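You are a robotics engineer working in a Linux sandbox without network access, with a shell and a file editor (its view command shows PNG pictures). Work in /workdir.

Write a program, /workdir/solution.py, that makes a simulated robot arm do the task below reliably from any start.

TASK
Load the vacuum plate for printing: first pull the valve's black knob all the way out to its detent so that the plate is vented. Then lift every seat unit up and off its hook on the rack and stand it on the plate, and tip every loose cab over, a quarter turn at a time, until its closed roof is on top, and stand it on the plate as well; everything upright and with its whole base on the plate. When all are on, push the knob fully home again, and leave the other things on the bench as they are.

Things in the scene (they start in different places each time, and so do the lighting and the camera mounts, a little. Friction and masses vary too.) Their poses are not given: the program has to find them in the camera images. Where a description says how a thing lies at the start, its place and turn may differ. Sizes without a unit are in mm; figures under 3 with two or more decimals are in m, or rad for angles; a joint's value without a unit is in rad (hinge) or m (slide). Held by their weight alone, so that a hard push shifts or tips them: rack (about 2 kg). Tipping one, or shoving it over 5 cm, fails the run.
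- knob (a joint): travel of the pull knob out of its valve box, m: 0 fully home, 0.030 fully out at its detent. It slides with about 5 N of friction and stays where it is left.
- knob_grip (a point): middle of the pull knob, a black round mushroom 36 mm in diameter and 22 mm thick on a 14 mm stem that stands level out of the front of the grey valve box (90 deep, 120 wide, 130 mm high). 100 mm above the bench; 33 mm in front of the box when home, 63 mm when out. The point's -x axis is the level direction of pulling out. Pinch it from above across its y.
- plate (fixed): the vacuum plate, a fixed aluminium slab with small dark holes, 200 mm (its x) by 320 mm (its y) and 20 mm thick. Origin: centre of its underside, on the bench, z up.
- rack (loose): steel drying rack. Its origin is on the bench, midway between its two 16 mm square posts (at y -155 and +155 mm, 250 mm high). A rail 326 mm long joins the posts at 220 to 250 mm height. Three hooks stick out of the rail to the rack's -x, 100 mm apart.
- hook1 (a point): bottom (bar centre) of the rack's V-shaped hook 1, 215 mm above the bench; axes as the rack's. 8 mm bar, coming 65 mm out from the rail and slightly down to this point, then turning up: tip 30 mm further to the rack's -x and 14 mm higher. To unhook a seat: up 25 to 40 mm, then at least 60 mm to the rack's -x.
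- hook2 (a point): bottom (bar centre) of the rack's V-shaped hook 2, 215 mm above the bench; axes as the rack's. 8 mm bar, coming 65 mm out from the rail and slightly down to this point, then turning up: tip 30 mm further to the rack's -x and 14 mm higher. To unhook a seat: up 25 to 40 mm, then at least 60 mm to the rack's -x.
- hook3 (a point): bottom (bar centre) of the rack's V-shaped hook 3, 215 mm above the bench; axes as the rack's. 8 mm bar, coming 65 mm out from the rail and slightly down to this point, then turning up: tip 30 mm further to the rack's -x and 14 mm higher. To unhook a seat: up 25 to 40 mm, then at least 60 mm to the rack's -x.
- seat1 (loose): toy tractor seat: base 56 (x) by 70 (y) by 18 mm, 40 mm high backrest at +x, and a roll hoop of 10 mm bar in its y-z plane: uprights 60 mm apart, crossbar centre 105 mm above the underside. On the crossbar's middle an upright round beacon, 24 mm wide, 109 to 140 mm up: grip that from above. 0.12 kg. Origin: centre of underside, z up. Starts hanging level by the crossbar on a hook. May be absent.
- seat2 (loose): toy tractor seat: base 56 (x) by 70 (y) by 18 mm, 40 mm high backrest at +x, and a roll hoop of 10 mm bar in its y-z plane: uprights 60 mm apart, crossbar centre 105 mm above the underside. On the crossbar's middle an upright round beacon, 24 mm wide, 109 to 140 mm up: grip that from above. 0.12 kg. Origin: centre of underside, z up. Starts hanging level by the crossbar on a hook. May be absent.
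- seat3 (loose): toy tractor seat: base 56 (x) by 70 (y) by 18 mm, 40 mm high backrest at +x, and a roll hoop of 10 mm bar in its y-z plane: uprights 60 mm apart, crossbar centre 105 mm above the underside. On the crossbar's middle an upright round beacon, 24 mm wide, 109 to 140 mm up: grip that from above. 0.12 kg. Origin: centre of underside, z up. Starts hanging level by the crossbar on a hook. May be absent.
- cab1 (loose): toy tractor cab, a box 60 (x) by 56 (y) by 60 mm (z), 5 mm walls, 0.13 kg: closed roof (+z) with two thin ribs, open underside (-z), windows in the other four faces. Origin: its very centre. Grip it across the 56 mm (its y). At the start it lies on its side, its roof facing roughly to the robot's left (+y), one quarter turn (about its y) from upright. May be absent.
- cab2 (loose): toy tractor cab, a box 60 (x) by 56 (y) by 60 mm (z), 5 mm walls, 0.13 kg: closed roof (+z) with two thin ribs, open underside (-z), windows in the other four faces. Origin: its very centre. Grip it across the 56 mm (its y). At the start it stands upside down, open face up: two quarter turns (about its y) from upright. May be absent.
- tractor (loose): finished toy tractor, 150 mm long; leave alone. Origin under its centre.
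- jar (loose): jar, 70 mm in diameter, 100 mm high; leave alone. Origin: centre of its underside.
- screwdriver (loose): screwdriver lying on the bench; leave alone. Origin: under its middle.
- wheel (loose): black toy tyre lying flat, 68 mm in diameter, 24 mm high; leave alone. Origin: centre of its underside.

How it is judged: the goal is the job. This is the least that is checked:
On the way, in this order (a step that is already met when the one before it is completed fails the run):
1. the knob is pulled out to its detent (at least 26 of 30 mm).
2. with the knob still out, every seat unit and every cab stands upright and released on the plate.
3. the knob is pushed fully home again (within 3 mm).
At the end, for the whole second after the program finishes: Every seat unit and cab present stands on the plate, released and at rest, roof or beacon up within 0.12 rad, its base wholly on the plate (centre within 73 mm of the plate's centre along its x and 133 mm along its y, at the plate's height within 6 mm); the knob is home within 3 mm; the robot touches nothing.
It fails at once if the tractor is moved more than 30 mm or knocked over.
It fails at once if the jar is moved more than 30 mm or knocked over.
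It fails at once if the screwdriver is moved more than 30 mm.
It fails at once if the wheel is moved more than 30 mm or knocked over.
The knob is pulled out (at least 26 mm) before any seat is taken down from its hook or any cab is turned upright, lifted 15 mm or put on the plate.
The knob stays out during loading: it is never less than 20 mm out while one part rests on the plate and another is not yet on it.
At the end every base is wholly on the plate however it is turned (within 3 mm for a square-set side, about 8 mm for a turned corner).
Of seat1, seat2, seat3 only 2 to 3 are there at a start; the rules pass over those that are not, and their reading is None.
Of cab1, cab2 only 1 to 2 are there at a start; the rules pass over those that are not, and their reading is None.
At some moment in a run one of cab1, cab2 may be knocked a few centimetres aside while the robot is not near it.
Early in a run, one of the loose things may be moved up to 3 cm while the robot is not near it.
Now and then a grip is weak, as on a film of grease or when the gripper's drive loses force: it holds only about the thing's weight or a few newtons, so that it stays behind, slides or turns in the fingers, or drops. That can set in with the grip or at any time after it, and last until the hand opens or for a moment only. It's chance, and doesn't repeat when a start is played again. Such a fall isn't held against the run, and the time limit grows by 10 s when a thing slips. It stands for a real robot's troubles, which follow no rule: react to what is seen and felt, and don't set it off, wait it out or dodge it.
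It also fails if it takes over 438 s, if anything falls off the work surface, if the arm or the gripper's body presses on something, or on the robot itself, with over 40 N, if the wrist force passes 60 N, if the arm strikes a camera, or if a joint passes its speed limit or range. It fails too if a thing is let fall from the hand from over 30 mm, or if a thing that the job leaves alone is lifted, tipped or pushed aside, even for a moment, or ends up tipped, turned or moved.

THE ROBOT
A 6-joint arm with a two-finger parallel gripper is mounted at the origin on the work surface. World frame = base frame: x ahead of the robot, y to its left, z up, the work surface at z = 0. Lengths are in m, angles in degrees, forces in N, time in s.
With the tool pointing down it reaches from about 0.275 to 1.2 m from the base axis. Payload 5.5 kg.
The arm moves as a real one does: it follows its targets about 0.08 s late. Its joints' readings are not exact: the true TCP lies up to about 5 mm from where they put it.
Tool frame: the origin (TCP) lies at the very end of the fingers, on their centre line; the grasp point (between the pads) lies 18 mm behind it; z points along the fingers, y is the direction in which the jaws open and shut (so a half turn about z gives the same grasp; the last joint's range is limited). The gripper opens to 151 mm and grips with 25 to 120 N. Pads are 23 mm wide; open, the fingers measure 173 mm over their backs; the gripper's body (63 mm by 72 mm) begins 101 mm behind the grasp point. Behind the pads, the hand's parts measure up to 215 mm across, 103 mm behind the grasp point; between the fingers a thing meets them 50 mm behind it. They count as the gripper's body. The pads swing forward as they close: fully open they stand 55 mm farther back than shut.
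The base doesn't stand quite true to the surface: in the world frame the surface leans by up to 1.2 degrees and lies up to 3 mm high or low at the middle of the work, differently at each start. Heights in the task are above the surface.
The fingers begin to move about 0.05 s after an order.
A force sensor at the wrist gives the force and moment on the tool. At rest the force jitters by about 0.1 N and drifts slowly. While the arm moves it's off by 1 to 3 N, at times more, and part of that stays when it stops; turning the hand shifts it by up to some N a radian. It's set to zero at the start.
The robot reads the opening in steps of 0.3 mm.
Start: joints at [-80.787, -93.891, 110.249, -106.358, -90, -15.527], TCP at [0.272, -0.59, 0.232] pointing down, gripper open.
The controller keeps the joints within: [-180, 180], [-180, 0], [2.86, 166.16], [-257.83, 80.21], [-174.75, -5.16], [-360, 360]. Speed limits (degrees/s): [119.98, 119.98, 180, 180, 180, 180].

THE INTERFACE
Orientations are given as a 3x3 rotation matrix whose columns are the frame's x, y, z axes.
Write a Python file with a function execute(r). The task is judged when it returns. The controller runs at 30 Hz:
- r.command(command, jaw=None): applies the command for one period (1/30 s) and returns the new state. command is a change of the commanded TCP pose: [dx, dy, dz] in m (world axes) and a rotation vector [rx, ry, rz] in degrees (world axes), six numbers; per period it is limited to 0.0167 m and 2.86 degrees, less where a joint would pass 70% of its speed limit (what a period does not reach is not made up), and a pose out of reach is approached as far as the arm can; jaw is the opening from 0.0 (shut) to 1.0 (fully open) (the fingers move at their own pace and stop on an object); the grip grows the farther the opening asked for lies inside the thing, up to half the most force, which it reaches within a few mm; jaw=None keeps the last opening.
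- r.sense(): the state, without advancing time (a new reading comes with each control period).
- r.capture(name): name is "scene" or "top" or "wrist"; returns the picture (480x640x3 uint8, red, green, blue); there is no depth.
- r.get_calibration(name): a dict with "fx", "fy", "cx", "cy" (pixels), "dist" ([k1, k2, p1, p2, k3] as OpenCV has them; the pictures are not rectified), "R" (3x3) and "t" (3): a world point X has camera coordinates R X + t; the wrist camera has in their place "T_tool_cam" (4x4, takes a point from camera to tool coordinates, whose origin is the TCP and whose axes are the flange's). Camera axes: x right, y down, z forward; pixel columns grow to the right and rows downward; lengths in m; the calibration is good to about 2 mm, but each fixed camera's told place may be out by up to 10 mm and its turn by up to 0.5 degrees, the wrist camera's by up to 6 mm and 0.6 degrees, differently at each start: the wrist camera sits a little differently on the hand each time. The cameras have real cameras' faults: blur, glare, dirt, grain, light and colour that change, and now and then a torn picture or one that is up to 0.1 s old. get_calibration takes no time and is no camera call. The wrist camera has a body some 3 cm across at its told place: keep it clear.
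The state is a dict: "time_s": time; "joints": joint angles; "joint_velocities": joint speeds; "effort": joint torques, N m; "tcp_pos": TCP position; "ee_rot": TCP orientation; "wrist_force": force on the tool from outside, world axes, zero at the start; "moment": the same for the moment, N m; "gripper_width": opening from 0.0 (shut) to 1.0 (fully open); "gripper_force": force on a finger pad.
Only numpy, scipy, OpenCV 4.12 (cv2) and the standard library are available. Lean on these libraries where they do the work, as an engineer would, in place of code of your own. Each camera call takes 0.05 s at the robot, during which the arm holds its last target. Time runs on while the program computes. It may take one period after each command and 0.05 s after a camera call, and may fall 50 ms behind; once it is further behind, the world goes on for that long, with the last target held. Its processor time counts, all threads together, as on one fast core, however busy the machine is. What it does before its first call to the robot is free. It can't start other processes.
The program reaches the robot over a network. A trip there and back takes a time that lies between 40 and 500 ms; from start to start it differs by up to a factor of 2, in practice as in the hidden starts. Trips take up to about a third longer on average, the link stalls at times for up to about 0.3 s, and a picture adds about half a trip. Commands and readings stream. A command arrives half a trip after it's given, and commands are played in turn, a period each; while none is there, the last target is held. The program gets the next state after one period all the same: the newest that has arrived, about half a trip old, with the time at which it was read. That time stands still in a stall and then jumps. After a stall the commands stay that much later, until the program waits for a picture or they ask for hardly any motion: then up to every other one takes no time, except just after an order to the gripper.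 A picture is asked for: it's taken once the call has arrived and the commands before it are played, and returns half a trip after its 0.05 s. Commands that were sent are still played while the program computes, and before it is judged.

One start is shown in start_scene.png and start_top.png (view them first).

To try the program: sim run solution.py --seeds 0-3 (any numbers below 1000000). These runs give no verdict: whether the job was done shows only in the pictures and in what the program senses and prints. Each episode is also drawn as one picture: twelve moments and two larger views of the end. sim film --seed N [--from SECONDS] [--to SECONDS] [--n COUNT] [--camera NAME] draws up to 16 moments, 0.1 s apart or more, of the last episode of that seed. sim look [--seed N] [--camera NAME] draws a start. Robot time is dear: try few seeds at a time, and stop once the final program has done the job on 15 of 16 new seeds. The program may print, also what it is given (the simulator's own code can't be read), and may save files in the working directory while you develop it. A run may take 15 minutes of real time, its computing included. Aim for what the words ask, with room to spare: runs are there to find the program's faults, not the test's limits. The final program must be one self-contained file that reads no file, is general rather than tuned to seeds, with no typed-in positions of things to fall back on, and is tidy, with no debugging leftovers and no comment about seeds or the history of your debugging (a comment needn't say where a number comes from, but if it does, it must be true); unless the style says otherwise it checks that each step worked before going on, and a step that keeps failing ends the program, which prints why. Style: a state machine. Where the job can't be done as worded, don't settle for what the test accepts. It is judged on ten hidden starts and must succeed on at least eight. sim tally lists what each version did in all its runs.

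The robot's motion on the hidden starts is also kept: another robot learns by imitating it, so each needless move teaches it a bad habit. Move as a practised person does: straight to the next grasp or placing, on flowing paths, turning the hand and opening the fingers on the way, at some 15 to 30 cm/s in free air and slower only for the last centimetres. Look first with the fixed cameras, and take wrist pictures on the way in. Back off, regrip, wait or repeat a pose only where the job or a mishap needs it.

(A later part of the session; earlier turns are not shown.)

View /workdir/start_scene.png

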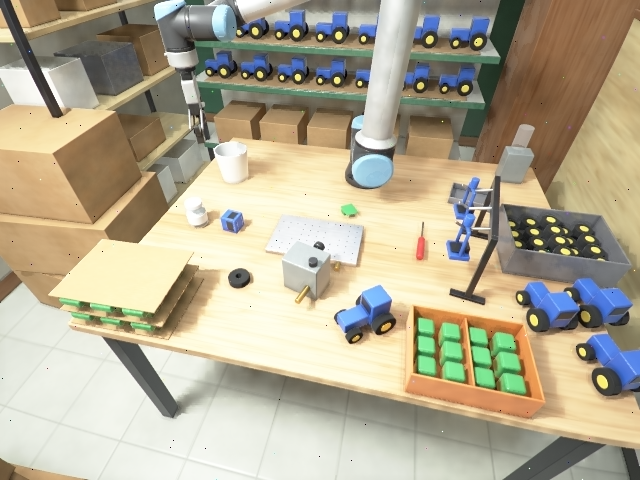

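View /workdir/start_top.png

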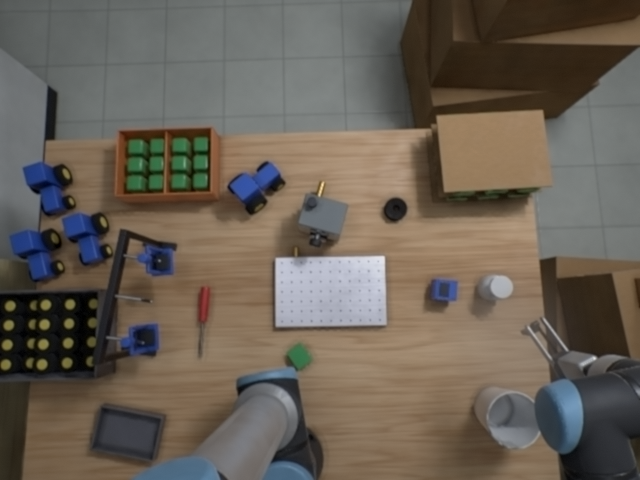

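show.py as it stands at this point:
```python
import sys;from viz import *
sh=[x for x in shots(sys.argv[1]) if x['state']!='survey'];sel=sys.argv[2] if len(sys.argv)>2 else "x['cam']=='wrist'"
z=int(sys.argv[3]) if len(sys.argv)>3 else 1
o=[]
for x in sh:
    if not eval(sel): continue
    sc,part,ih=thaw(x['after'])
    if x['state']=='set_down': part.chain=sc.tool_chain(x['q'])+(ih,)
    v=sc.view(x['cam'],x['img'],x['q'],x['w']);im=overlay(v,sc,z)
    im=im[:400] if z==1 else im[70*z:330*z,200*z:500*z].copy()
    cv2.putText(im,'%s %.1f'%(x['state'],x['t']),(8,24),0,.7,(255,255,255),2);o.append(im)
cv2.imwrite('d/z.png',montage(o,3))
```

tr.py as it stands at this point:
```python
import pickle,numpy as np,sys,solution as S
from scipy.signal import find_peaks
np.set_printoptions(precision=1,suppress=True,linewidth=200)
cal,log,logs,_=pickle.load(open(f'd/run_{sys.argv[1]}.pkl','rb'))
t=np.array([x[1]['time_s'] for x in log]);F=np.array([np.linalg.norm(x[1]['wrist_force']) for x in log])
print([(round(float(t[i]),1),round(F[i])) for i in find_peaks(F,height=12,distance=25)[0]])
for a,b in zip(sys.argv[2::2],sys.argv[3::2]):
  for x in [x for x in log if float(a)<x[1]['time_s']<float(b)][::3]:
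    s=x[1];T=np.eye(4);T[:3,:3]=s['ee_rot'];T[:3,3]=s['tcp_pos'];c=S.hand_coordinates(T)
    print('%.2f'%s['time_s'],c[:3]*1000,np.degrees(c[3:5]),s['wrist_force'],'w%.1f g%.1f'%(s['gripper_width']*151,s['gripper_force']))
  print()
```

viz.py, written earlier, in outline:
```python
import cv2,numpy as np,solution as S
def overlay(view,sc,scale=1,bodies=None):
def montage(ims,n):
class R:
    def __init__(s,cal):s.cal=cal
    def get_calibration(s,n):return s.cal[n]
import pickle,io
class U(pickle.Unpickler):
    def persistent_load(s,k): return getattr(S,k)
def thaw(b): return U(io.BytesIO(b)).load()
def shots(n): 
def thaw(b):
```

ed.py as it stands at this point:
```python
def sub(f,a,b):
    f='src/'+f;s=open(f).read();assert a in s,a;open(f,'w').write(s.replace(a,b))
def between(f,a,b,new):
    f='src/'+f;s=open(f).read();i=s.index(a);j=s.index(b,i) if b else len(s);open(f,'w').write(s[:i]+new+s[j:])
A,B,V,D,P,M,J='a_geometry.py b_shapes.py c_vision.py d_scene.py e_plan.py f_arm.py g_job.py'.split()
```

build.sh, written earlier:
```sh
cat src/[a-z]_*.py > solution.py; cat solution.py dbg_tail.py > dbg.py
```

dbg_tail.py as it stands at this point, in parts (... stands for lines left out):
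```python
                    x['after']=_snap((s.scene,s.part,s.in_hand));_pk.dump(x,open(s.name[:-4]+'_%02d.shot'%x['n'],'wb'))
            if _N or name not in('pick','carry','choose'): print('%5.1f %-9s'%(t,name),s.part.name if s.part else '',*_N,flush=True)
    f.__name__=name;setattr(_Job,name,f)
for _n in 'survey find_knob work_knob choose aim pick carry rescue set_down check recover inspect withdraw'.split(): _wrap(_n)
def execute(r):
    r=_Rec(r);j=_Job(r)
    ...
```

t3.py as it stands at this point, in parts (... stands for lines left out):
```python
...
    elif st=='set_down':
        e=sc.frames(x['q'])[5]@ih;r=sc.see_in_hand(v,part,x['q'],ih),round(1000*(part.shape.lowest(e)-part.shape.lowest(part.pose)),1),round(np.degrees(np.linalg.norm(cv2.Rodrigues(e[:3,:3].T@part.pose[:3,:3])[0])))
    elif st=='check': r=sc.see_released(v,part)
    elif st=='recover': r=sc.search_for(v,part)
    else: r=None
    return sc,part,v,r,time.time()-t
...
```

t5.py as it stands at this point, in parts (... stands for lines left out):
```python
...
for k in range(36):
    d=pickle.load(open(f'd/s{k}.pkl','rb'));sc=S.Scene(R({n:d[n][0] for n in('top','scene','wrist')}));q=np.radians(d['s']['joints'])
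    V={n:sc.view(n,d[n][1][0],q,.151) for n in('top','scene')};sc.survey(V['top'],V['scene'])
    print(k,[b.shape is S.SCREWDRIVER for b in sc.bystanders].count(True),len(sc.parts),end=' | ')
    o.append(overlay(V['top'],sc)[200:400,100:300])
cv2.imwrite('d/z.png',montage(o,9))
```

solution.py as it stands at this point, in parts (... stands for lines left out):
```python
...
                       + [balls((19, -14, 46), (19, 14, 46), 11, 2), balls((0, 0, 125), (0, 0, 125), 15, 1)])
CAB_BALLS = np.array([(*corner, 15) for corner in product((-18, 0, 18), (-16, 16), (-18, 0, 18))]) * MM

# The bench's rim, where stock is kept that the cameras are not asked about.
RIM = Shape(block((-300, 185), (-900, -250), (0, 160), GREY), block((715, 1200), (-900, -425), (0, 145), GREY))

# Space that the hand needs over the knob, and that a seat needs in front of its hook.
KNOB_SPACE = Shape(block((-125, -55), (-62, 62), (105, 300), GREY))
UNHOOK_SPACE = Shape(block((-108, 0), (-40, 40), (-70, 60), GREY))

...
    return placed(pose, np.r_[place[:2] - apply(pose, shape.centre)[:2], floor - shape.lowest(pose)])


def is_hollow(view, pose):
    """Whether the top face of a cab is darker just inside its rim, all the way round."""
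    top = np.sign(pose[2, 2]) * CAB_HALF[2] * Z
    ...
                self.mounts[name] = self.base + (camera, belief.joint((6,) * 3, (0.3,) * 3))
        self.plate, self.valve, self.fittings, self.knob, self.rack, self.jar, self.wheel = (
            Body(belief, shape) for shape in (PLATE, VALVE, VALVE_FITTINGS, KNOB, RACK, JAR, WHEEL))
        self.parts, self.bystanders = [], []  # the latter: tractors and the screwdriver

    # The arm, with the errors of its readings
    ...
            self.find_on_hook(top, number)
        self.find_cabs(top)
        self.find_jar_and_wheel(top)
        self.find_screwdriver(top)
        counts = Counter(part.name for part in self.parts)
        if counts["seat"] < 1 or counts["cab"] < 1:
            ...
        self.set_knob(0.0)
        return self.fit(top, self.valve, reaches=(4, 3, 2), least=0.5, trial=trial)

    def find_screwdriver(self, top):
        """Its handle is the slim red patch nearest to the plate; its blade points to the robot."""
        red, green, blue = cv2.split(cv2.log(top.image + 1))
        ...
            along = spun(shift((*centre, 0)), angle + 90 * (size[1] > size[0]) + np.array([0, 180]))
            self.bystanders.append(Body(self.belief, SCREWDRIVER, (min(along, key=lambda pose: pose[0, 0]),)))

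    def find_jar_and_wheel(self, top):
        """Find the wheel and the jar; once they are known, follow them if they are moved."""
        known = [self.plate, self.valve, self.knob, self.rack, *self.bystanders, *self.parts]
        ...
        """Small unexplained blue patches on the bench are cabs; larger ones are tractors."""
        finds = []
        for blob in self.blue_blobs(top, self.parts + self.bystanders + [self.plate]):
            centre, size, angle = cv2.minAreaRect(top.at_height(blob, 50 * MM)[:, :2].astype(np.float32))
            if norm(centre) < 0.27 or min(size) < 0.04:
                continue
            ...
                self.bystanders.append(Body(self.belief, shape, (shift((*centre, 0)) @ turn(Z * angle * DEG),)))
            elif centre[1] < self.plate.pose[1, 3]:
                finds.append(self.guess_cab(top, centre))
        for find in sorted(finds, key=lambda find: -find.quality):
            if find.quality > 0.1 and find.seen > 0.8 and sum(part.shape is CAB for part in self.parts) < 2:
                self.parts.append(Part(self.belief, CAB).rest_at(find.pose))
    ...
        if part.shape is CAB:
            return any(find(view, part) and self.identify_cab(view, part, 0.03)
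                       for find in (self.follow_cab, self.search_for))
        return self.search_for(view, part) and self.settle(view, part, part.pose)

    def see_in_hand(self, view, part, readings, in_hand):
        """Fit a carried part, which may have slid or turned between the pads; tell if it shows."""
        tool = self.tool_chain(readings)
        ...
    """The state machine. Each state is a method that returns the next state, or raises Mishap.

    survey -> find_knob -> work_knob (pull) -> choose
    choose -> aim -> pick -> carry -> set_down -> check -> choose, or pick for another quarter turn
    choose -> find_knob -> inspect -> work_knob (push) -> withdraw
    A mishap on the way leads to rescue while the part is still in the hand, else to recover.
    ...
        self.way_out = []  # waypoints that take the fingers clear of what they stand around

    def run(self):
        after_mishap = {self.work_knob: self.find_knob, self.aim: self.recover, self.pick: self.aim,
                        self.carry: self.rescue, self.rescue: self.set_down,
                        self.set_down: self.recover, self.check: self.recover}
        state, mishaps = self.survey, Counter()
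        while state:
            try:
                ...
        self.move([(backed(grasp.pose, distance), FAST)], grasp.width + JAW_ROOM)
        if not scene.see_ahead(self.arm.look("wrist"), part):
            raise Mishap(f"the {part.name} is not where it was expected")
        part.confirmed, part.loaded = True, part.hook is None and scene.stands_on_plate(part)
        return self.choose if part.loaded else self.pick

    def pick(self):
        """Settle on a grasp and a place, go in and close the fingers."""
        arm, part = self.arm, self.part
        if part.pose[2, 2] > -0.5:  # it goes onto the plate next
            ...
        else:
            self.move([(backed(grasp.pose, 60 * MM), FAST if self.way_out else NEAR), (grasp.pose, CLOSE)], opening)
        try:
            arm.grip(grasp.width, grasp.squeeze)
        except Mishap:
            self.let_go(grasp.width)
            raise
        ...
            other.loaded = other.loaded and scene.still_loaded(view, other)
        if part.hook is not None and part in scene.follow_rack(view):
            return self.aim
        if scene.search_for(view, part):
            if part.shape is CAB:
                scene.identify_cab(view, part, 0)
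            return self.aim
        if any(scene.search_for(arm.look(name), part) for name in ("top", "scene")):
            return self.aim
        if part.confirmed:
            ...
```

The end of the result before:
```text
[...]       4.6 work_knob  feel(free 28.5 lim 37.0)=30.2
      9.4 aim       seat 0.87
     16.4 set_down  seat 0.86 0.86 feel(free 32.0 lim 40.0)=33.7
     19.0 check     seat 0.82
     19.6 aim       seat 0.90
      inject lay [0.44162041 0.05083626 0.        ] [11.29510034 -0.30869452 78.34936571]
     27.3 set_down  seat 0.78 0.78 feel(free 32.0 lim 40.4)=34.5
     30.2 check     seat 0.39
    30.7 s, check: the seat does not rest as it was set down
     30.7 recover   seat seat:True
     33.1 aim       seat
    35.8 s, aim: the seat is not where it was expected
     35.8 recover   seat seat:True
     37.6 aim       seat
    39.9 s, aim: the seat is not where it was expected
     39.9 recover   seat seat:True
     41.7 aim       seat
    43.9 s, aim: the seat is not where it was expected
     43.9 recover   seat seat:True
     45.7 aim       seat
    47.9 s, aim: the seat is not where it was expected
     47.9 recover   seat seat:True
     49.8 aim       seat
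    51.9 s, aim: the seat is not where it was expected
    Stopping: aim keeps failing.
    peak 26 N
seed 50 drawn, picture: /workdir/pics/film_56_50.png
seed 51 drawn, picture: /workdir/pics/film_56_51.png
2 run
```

```bash
cd /workdir && python3 show.py cb73 "17<x['t']<44" 1; cp d/z.png d/y.png; python3 show.py fb7c "27<x['t']<41" 1; python3 tr.py cb73 20 22.5
```

View /workdir/d/y.png

View /workdir/d/z.png

```text
[(8.7, 29), (41.5, 14)]
20.04 [460.2 156.9  75.8] [114.8  75. ] [ 1.4 -0.2  0.3] w44.1 g0.0
20.15 [460.2 156.9  75.8] [114.8  75. ] [ 1.3 -0.3  0.5] w44.1 g0.0
20.24 [460.2 156.9  75.8] [114.8  75. ] [ 1.3 -0.5  0.3] w44.1 g0.0
20.34 [460.1 156.9  75.7] [114.8  74.9] [ 1.4 -0.5  0.3] w44.1 g0.0
20.43 [459.9 157.2  74.9] [114.8  74.5] [ 1.2 -0.2 -0.5] w44.1 g0.0
20.55 [458.4 158.9  70.9] [114.4  72.6] [ 1.2 -0.1  0. ] w44.1 g0.0
20.64 [456.6 161.9  65.4] [113.9  69.7] [ 1.8 -0.   0.1] w44.1 g0.0
20.74 [454.7 166.1  58.1] [113.5  65.9] [ 1.4 -0.1  0.4] w44.1 g0.0
20.84 [452.8 170.7  50.6] [113.2  61.9] [ 1.5 -0.1  0.2] w44.1 g0.0
20.95 [451.1 175.6  43.3] [113.  58.] [ 1.8 -0.4  0.6] w44.1 g0.0
21.04 [450.5 178.8  39.1] [112.9  55.7] [ 1.4 -1.1  0.9] w44.1 g0.0
21.14 [450.1 180.3  37. ] [112.8  54.5] [ 1.1 -0.6  0.4] w44.1 g0.0
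21.25 [450.  180.7  36.5] [112.8  54.3] [ 1.2 -0.5  0.2] w41.5 g0.0
21.34 [449.9 180.7  36.4] [112.9  54.3] [ 1.1 -0.3  0.2] w30.9 g0.0
21.45 [449.9 180.7  36.4] [112.9  54.2] [ 1.2 -0.3  0.4] w25.2 g0.0
21.55 [449.9 180.7  36.4] [112.9  54.2] [ 1.  -0.1  1.1] w22.6 g15.8
21.63 [450.  180.7  36.5] [112.9  54.3] [ 1.2 -0.7  3. ] w20.7 g39.4
21.74 [450.1 180.7  36.5] [112.8  54.3] [ 1.3 -0.4  3. ] w19.5 g53.5
21.85 [450.  180.7  36.4] [112.9  54.2] [ 1.2 -0.4  0. ] w23.3 g7.2
21.94 [449.9 180.7  36.4] [112.9  54.2] [ 1.3 -0.3  0.1] w23.6 g4.7
22.04 [449.9 180.7  36.4] [112.9  54.2] [ 1.3 -0.3  0.3] w23.6 g4.7
22.15 [449.9 180.7  36.4] [112.9  54.2] [ 1.4 -0.3  0.4] w23.6 g4.7
22.25 [449.9 180.7  36.4] [112.9  54.2] [ 1.2 -0.3  0.3] w23.6 g4.7
22.34 [449.9 180.7  36.4] [112.9  54.2] [ 1.5 -0.3  0.5] w23.6 g4.7
22.45 [449.9 180.7  36.4] [112.9  54.2] [ 1.5 -0.1  0.6] w23.6 g4.7
```

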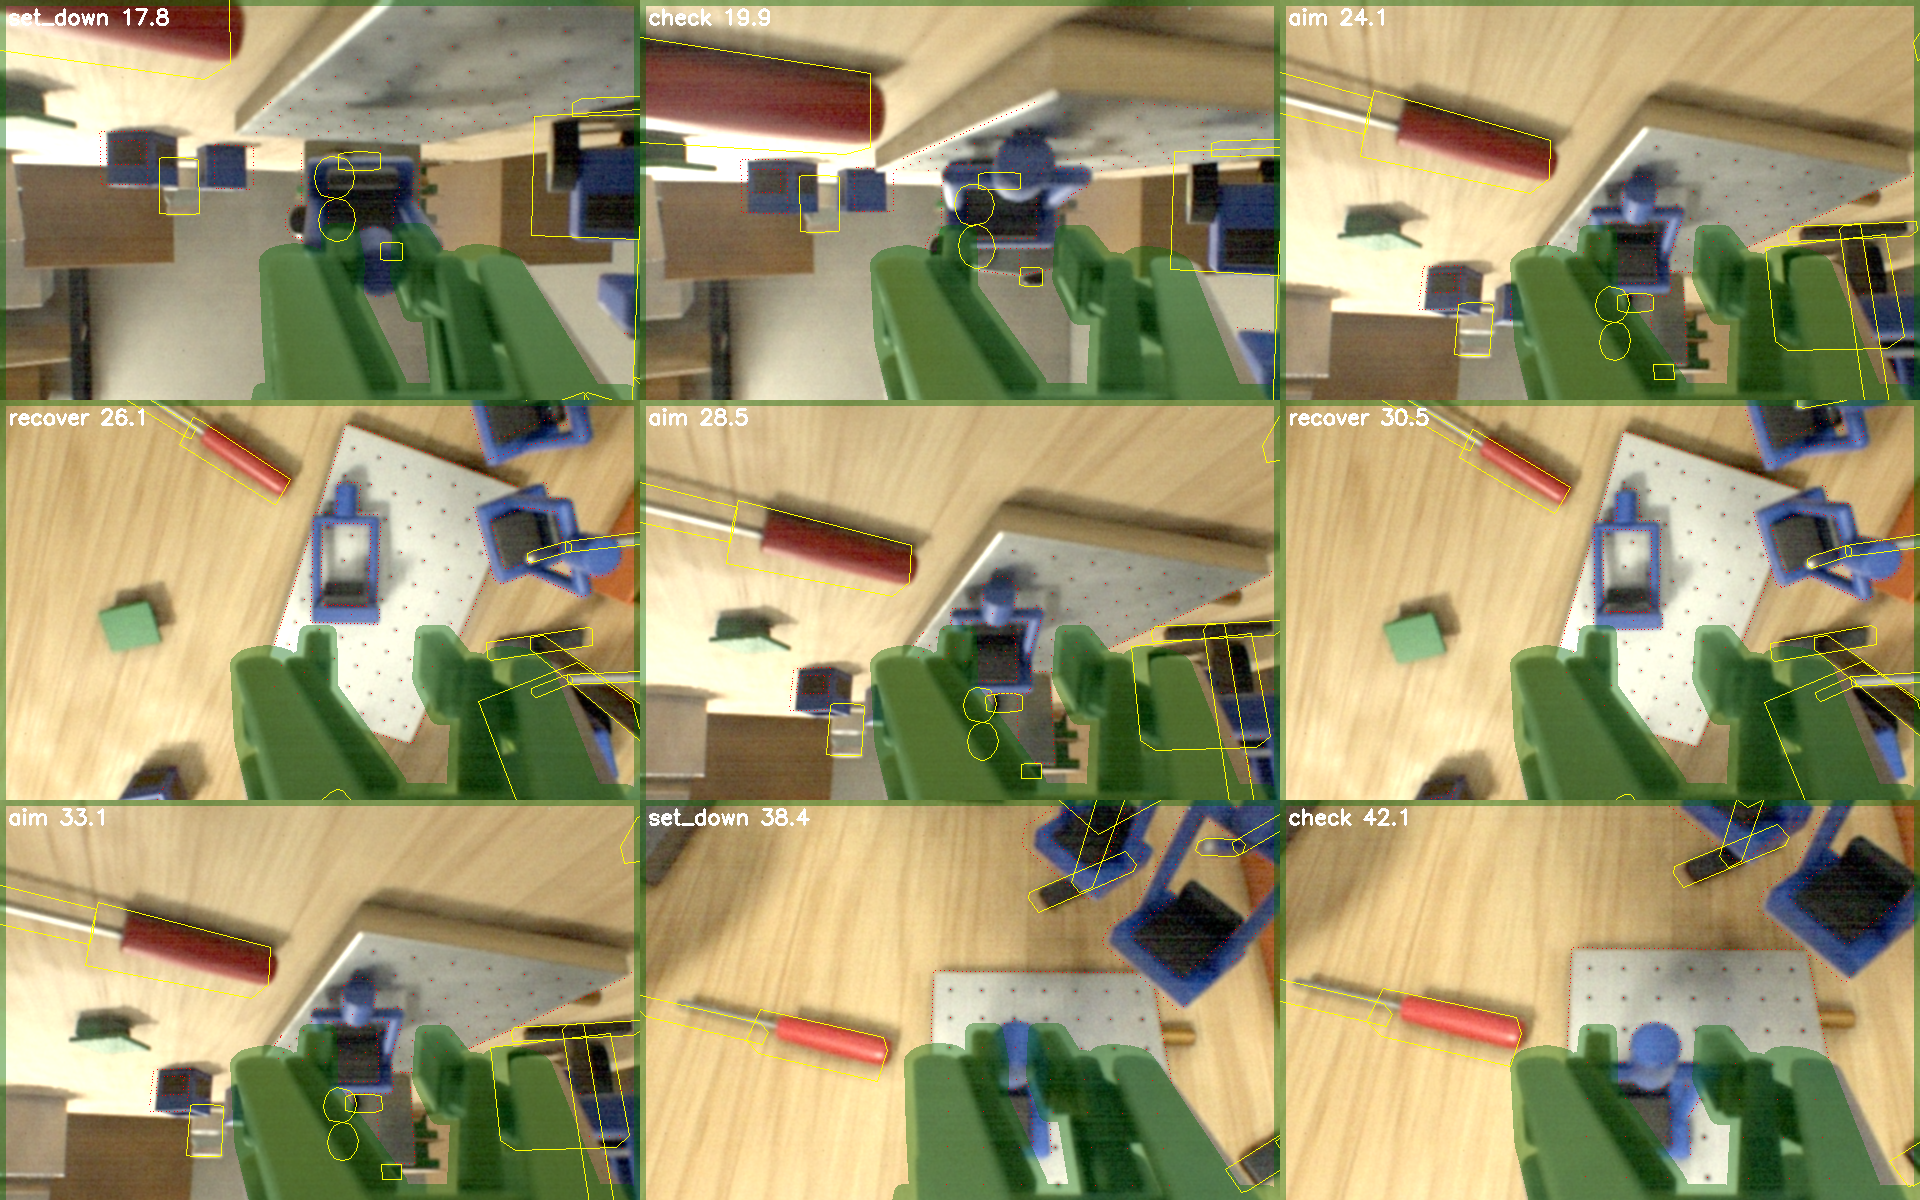

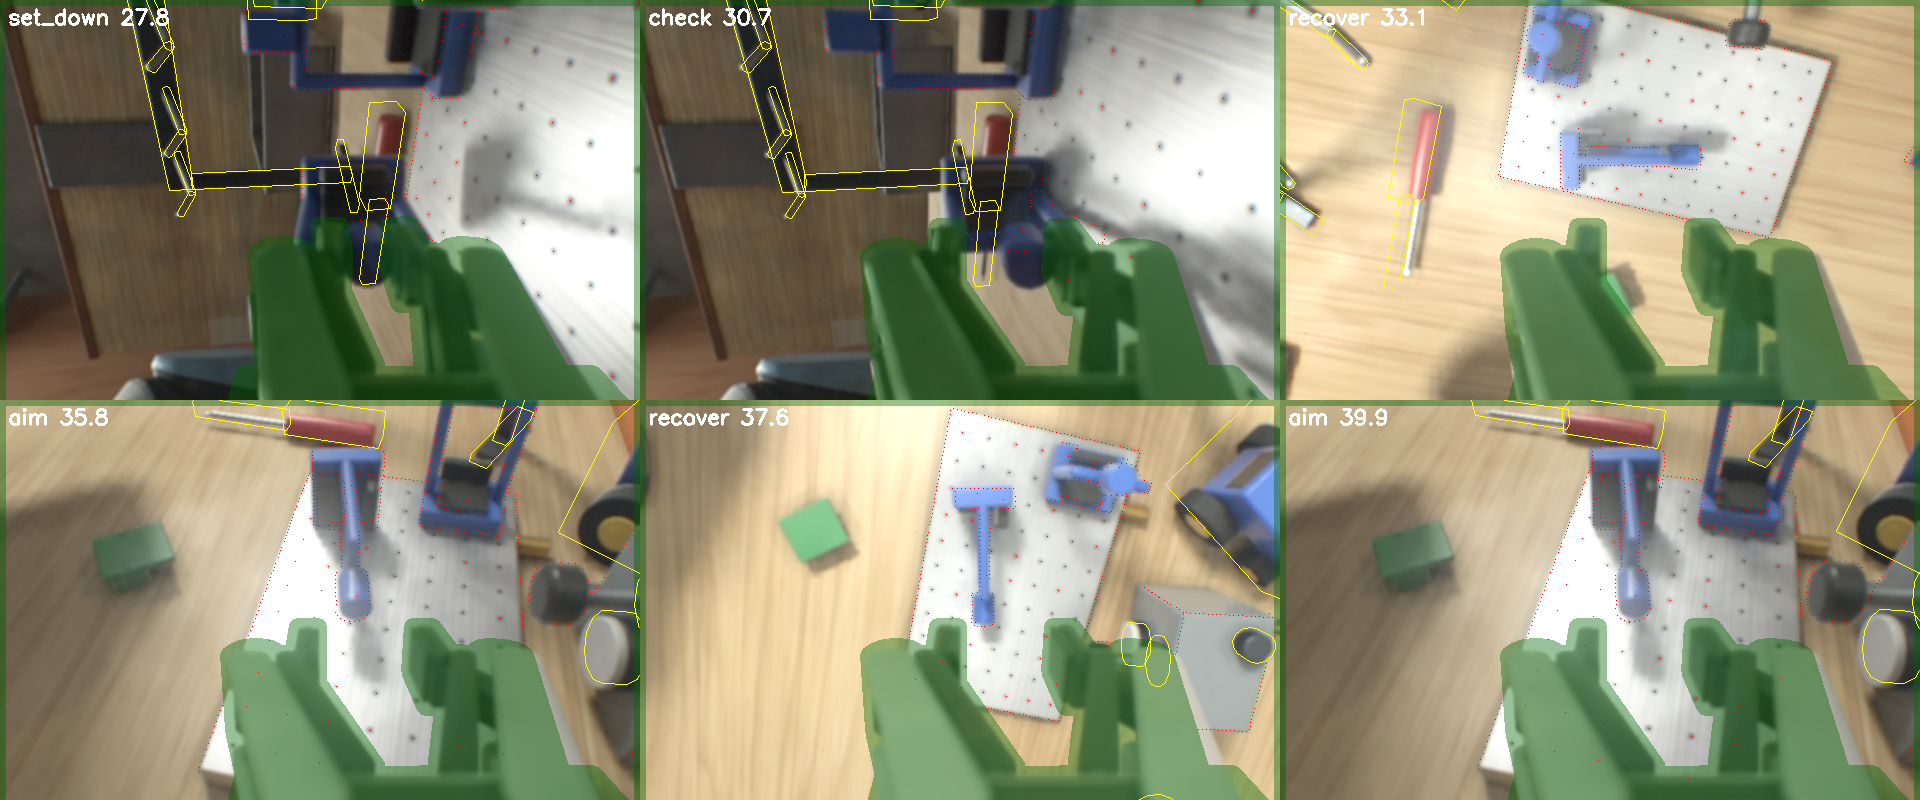

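```bash
cd /workdir && python3 - <<'E'
import pickle,cv2,numpy as np,solution as S
from viz import *
o=[]
RIM=S.Shape(S.block((-300,185),(-900,-250),(0,160),S.GREY),S.block((715,1200),(-900,-425),(0,145),S.GREY),
 S.block((-300,1200),(625,1000),(0,130),S.GREY),S.block((790,1200),(325,625),(0,90),S.GREY))
for k in (12,13,14,18):
    d=pickle.load(open(f'd/s{k}.pkl','rb'));sc=S.Scene(R({n:d[n][0] for n in('top','scene','wrist')}));q=np.radians(d['s']['joints'])
    for n in('top','scene'):
        v=sc.view(n,d[n][1][0],q,.151);im=d[n][1][0][:,:,::-1].copy();im=np.ascontiguousarray(v.image[:,:,::-1].astype(np.uint8))
        for x in np.arange(0,1.01,.1):
            for y in np.arange(.3,.81,.1):
                cv2.circle(im,v.project(np.array([x,y,0])).round().astype(int),2,(0,0,255) if abs(y-.6)>.01 and abs(x-.8)>.01 else (0,255,255),-1)
        o.append(cv2.resize(im[100:480,0:380] if n=='top' else im[100:480,260:640],None,fx=1.25,fy=1.25))
cv2.imwrite('d/z.png',montage(o,4))
E
```

View /workdir/d/z.png

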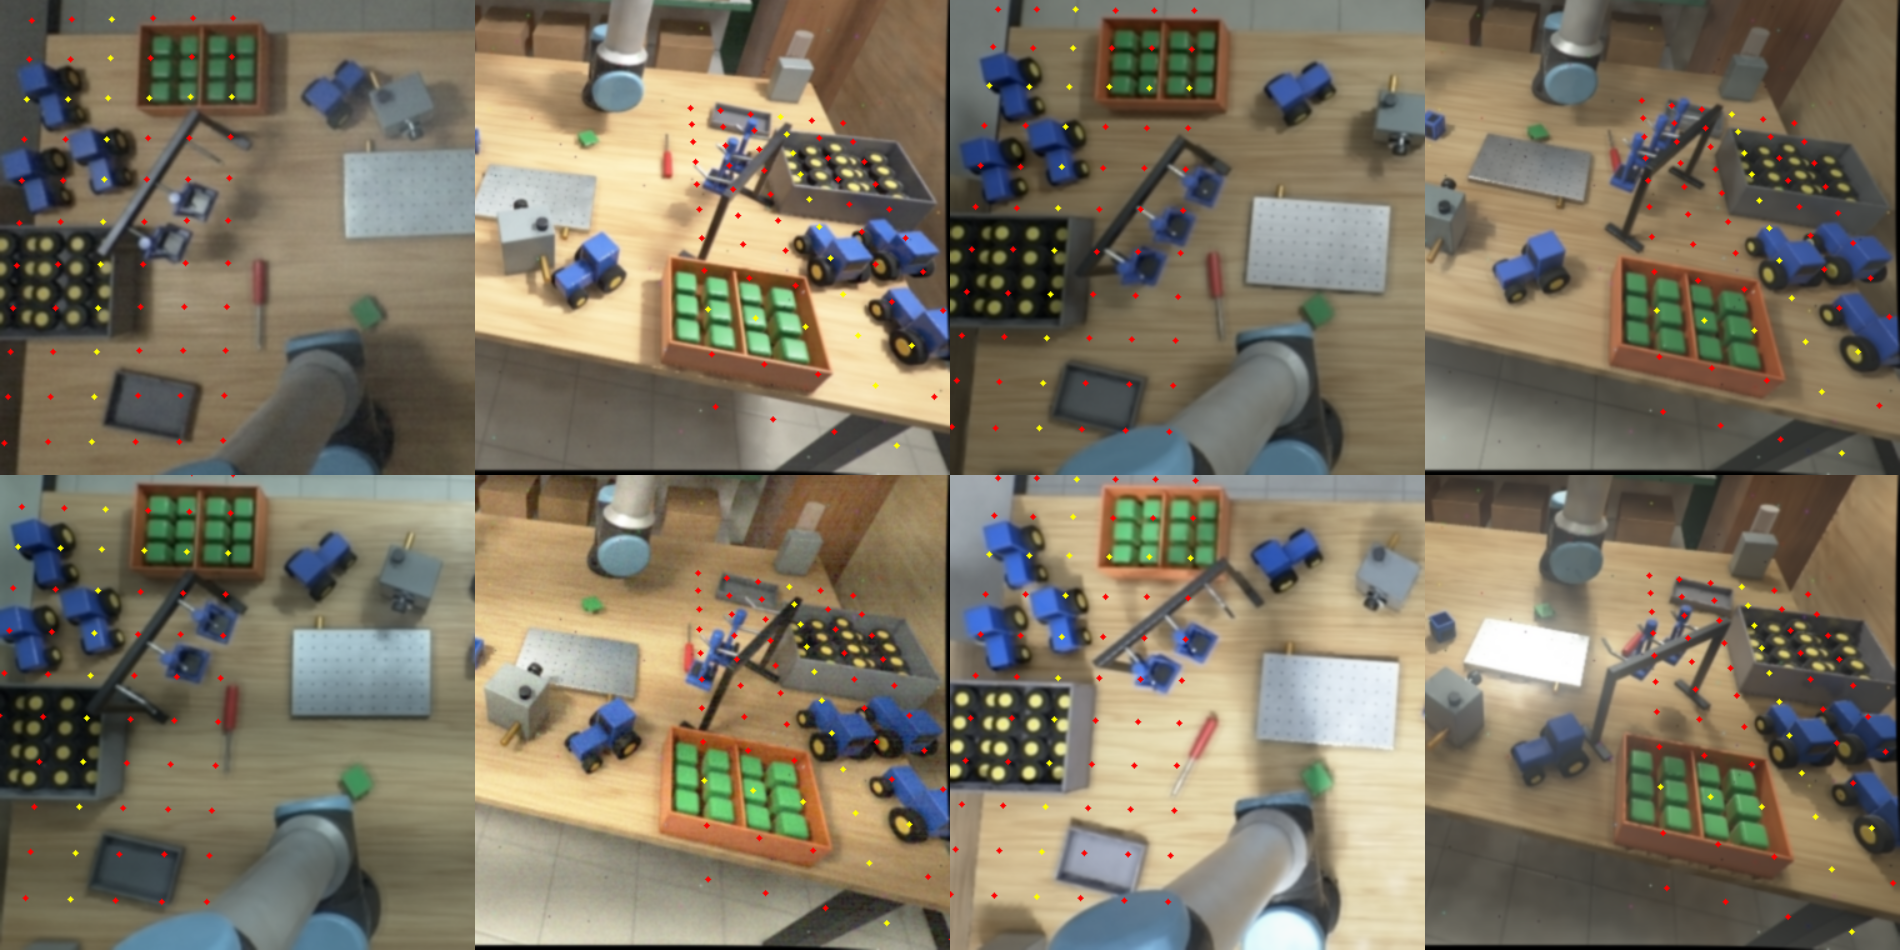

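```bash
cd /workdir && python3 - <<'E'
from ed import *
between(B,"# The bench's rim","\n# Space that","""# Limits of the working area: stock is kept along the bench's rim, so the arm stays above these blocks.
RIM = Shape(block((-300, 185), (-900, -250), (0, 160), GREY), block((715, 1200), (-900, -425), (0, 145), GREY),
            block((-300, 1200), (515, 900), (0, 140), GREY), block((750, 1200), (205, 515), (0, 90), GREY))
""")
between(D,'    def find_screwdriver','    def find_jar_and','''    def find_small_things(self, top):
        """Find the screwdriver by its red handle, and any green toy part near the plate."""
        def patches(tint, height):
            mask = np.uint8(tint > np.median(tint[140:400, 100:540]) + 0.25)
            for contour in cv2.findContours(mask, cv2.RETR_EXTERNAL, cv2.CHAIN_APPROX_SIMPLE)[0]:
                pose, size = footprint(top.at_height(contour[:, 0], height))
                if norm(pose[:3, 3] - self.plate.centre) < 0.45:
                    yield pose, size

        red, green, blue = cv2.split(cv2.log(top.image + 1))
        for pose, (length, width) in patches(red - 1.6 * green + 0.6 * blue, 12 * MM):
            if 0.06 < length < 0.14 and 0.008 < width < 0.04:
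                blade_to_the_robot = min(spun(pose, (0, 180)), key=lambda pose: pose[0, 0])
                self.bystanders.append(Body(self.belief, SCREWDRIVER, (blade_to_the_robot,)))
        for pose, size in patches(green - np.maximum(red, blue), 40 * MM):
            if 0.03 < size[1] < 0.08 and pose[0, 3] < self.plate.centre[0]:
                self.bystanders.append(Body(self.belief, box_around(size, 5, 50), (pose,)))

''')
sub(D,"self.find_screwdriver(top)","self.find_small_things(top)")
sub(D,"# the latter: tractors and the screwdriver","# the latter are only to be kept clear of")
between(D,"            centre, size, angle = cv2.minAreaRect(top.at_height(blob, 50","        for find in sorted(finds","""            pose, size = footprint(top.at_height(blob, 50 * MM))
            if norm(pose[:3, 3]) < 0.27 or size[1] < 0.04:
                continue
            if size[0] > 0.11:
                self.bystanders.append(Body(self.belief, box_around(size, 15, 110), (pose,)))
            elif pose[1, 3] < self.plate.pose[1, 3]:
                finds.append(self.guess_cab(top, pose[:3, 3]))
""")
sub(D,"def is_hollow",'''def footprint(points):
    """The smallest rectangle around points on the bench: its pose, and its length and width."""
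    centre, size, angle = cv2.minAreaRect(points[:, :2].astype(np.float32))
    return shift((*centre, 0)) @ turn(Z * (angle + 90 * (size[1] > size[0])) * DEG), np.sort(size)[::-1]


def box_around(size, border_mm, height_mm):
    x, y = size / 2 / MM + border_mm
    return Shape(block((-x, x), (-y, y), (0, height_mm), BLUE))


def is_hollow''')
sub(D,"        return self.search_for(view, part) and self.settle(view, part, part.pose)\n","""        return self.settle(view, part, self.close_in(view, part, part.pose).pose) or (
            self.search_for(view, part) and self.settle(view, part, part.pose))
""")
sub(D,"    def see_in_hand",'''    def see_fallen(self, view, part):
        """Find and fit a part anywhere in a picture from above; tell if it shows."""
        if not self.search_for(view, part):
            return False
        fits = self.identify_cab(view, part, 0) if part.shape is CAB else self.settle(view, part, part.pose)
        part.loaded = bool(fits) and self.stands_on_plate(part)
        return True

    def see_in_hand''')
between(J,"        if scene.search_for(view, part):","        if any(scene.search_for","""        if scene.see_fallen(view, part):
            return self.choose if part.loaded else self.aim
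""")
sub(J,"part.confirmed, part.loaded = True, part.hook is None and scene.stands_on_plate(part)","part.confirmed, part.loaded = True, scene.stands_on_plate(part)")
sub(J,"a place, go in and close the fingers.","a place, and go in.")
sub(J,'''        try:
            arm.grip(grasp.width, grasp.squeeze)''','''        return self.grip

    def grip(self):
        """Close the fingers on the part."""
        arm, part, grasp = self.arm, self.part, self.transfer.grasp
        try:
            arm.grip(grasp.width, grasp.squeeze)''')
between(J,"        after_mishap = {","        state, mishaps","""        after_mishap = {self.work_knob: self.find_knob, self.aim: self.recover, self.pick: self.aim,
                        self.grip: self.check, self.carry: self.rescue, self.rescue: self.set_down,
                        self.set_down: self.recover, self.check: self.recover}
""")
sub(J,"aim -> pick -> carry","aim -> pick -> grip -> carry")
E
sed -i 's/aim pick carry/aim pick grip carry/; s/not in(.pick.,/not in("grip","pick",/' dbg_tail.py; sed -i 's/J.pick();/J.pick();J.grip();/' t2.py; sed -i 's/Job.pick/Job.grip/' inj_tail.py; sed -i 's/r=sc.search_for(v,part)/r=sc.see_fallen(v,part)/' t3.py
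sh build.sh; sed -i 's/,len(sc.parts),end/,len(sc.bystanders),len(sc.parts),end/; s/\[200:400,100:300\]/[200:400,130:330]/' t5.py; python3 t5.py; echo; cp d/z.png d/y.png; python3 t3.py cb73,fb7c "x['state'] in('aim','recover') and x['t']>20" F;  python3 t2.py "list(range(36))" > d/t2b.txt; grep -c . d/t2b.txt; diff <(cut -d' ' -f1,2,4- d/t2b.txt) <(head -36 d/t2.txt|cut -d' ' -f1,2,4-) | cut -c1-250
```

View /workdir/d/y.png

```text
0 1 6 4 | 1 1 6 3 | 2 2 7 4 | 3 2 6 3 | 4 1 5 4 | 5 1 5 4 | 6 1 5 3 | 7 2 7 4 | 8 1 6 3 | 9 1 6 4 | 10 1 6 5 | 11 1 6 4 | 12 1 6 4 | 13 1 5 4 | 14 1 5 3 | 15 1 6 5 | 16 1 5 3 | 17 1 6 4 | 18 1 6 4 | 19 1 6 4 | 20 1 5 4 | 21 1 6 4 | 22 1 5 5 | 23 1 5 5 | 24 1 7 3 | 25 1 6 5 | 26 1 6 5 | 27 1 5 4 | 28 1 6 3 | 29 1 7 4 | 30 1 6 3 | 31 1 5 5 | 32 1 6 4 | 33 1 6 3 | 34 1 6 5 | 35 1 5 4 | 
cb73  24.1 aim       seat 0.7697330577959558 [0.77] d4.1 up [-0.99 -0.02 -0.12] 0.12s
cb73  26.1 recover   seat True   [0.88] d2.8 up [-0.99 -0.01 -0.11] 0.82s
cb73  28.5 aim       seat 0.7076854131426416 [0.71] d3.3 up [-0.99 -0.01 -0.12] 0.12s
cb73  30.5 recover   seat True   [0.89] d2.9 up [-1.   -0.01 -0.1 ] 0.77s
cb73  33.1 aim       seat 0.7110099129635787 [0.71] d2.5 up [-0.99 -0.01 -0.13] 0.14s
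cb73  44.6 aim       seat 0.8589422402679249 [0.86] d0.0 up [-0.03 -0.01  1.  ] 0.18s
fb7c  22.2 aim       seat 0.8969979875132339 [0.9] d0.0 up [-0.03 -0.01  1.  ] 0.15s
fb7c  33.1 recover   seat True   [0.77] d1.3 up [ 0. -1.  0.] 0.40s
fb7c  35.8 aim       seat 0.6820430755334815 [0.68] d1.3 up [ 0. -1.  0.] 0.09s
fb7c  37.6 recover   seat True   [0.92] d2.2 up [0. 1. 0.] 0.42s
fb7c  39.9 aim       seat 0.6726368249551782 [0.67] d0.4 up [0. 1. 0.] 0.10s
fb7c  41.7 recover   seat True   [0.93] d2.2 up [0. 1. 0.] 0.46s
fb7c  43.9 aim       seat 0.7003651206611179 [0.7] d0.5 up [0. 1. 0.] 0.11s
fb7c  45.7 recover   seat True   [0.93] d2.0 up [0. 1. 0.] 0.43s
fb7c  47.9 aim       seat 0.6897012053319775 [0.69] d0.3 up [0. 1. 0.] 0.10s
fb7c  49.8 recover   seat True   [0.92] d2.2 up [0. 1. 0.] 0.43s
fb7c  51.9 aim       seat 0.6971988151652333 [0.7] d0.5 up [0. 1. 0.] 0.12s
36
1c1
< 0 T36 s[0>0 w24 r21/38 t11 @48,120] s[0>0 w24 r24/28 t11 @-48,120] c[45>-45 w56 r28/28 t91 @-60,-108] c[35>-55 w56 r29/25 t95 @-34,-371] c[45>-45 w56 r23/18 t90 @60,-36] k35
---
> 0 T36 s[0>0 w24 r21/38 t11 @48,120] s[0>0 w24 r24/28 t11 @-48,120] c[45>-45 w56 r28/28 t91 @-60,-108] c[-45>45 w56 r28/23 t95 @-41,-491] c[-35>55 w56 r29/22 t129 @48,-108] k29
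5c5
< 4 T36 s[0>0 w24 r17/44 t18 @48,120] s[0>0 w24 r20/28 t18 @-48,120] c[25>-65 w56 r30/25 t104 @-60,-108] c[45>-45 w56 r20/28 t101 @110,-393] c[45>-45 w56 r28/20 t90 @60,-108] k35
---
> 4 T36 s[0>0 w24 r17/44 t18 @48,120] s[0>0 w24 r20/28 t18 @-48,120] c[25>-65 w56 r30/26 t104 @-60,-108] c[45>-45 w56 r28/28 t101 @110,-393] c[45>-45 w56 r28/20 t90 @60,-108] k35
11c11
< 10 T41 s[0>0 w24 r18/23 t6 @48,72] s[0>0 w24 r21/20 t0 @-48,96] s[0>0 w24 r18/44 t6 @-48,12] c[-45>45 w56 r9/28 t91 @60,-108] c[-25>65 w56 r30/25 t91 @-101,-466] c[-35>55 w56 r29/10 t92 @-36,-108] k35
---
> 10 T41 s[0>0 w24 r18/23 t6 @48,72] s[0>0 w24 r21/20 t0 @-48,96] s[0>0 w24 r18/44 t6 @-48,12] c[-45>45 w56 r9/28 t91 @60,-108] c[-25>65 w56 r30/25 t91 @-101,-466] c[-35>55 w56 r29/19 t90 @-60,-108] k35
30,31c30,31
< 29 T35 s[0>0 w24 r20/20 t11 @48,84] s[0>0 w24 r19/30 t11 @-48,120] c[-45>45 w56 r28/23 t91 @-74,-336] c[-45>45 w56 r28/19 t90 @-36,-108] c[-45>45 w56 r28/23 t90 @-60,12] k35
< 30 T25 s[0>0 w24 r17/44 t11 @48,120] s[0>0 w24 r23/28 t23 @-48,120] c[45>-45 w56 r16/28 t95 @60,-108] k35
---
> 29 T35 s[0>0 w24 r20/20 t11 @48,84] s[0>0 w24 r19/30 t11 @-48,120] c[-45>45 w56 r28/23 t91 @-74,-336] c[-45>45 w56 r28/28 t90 @-60,-108] c[-45>45 w56 r28/14 t90 @-60,-12] k35
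> 30 T25 s[0>0 w24 r17/44 t11 @48,120] s[0>0 w24 r23/28 t23 @-48,120] c[45>-45 w56 r28/28 t95 @60,-108] k35
34c34
< 33 T32 s[0>0 w24 r20/44 t13 @-48,120] s[0>0 w24 r18/28 t13 @48,120] c[-35>55 w56 r29/27 t91 @-61,-346] c[-45>45 w56 r28/28 t90 @-60,-108] k35
---
> 33 T32 s[0>0 w24 r20/44 t13 @-48,120] s[0>0 w24 r18/28 t13 @48,120] c[-45>45 w56 r26/28 t91 @-61,-346] c[-45>45 w56 r28/28 t90 @-60,-108] k35
```

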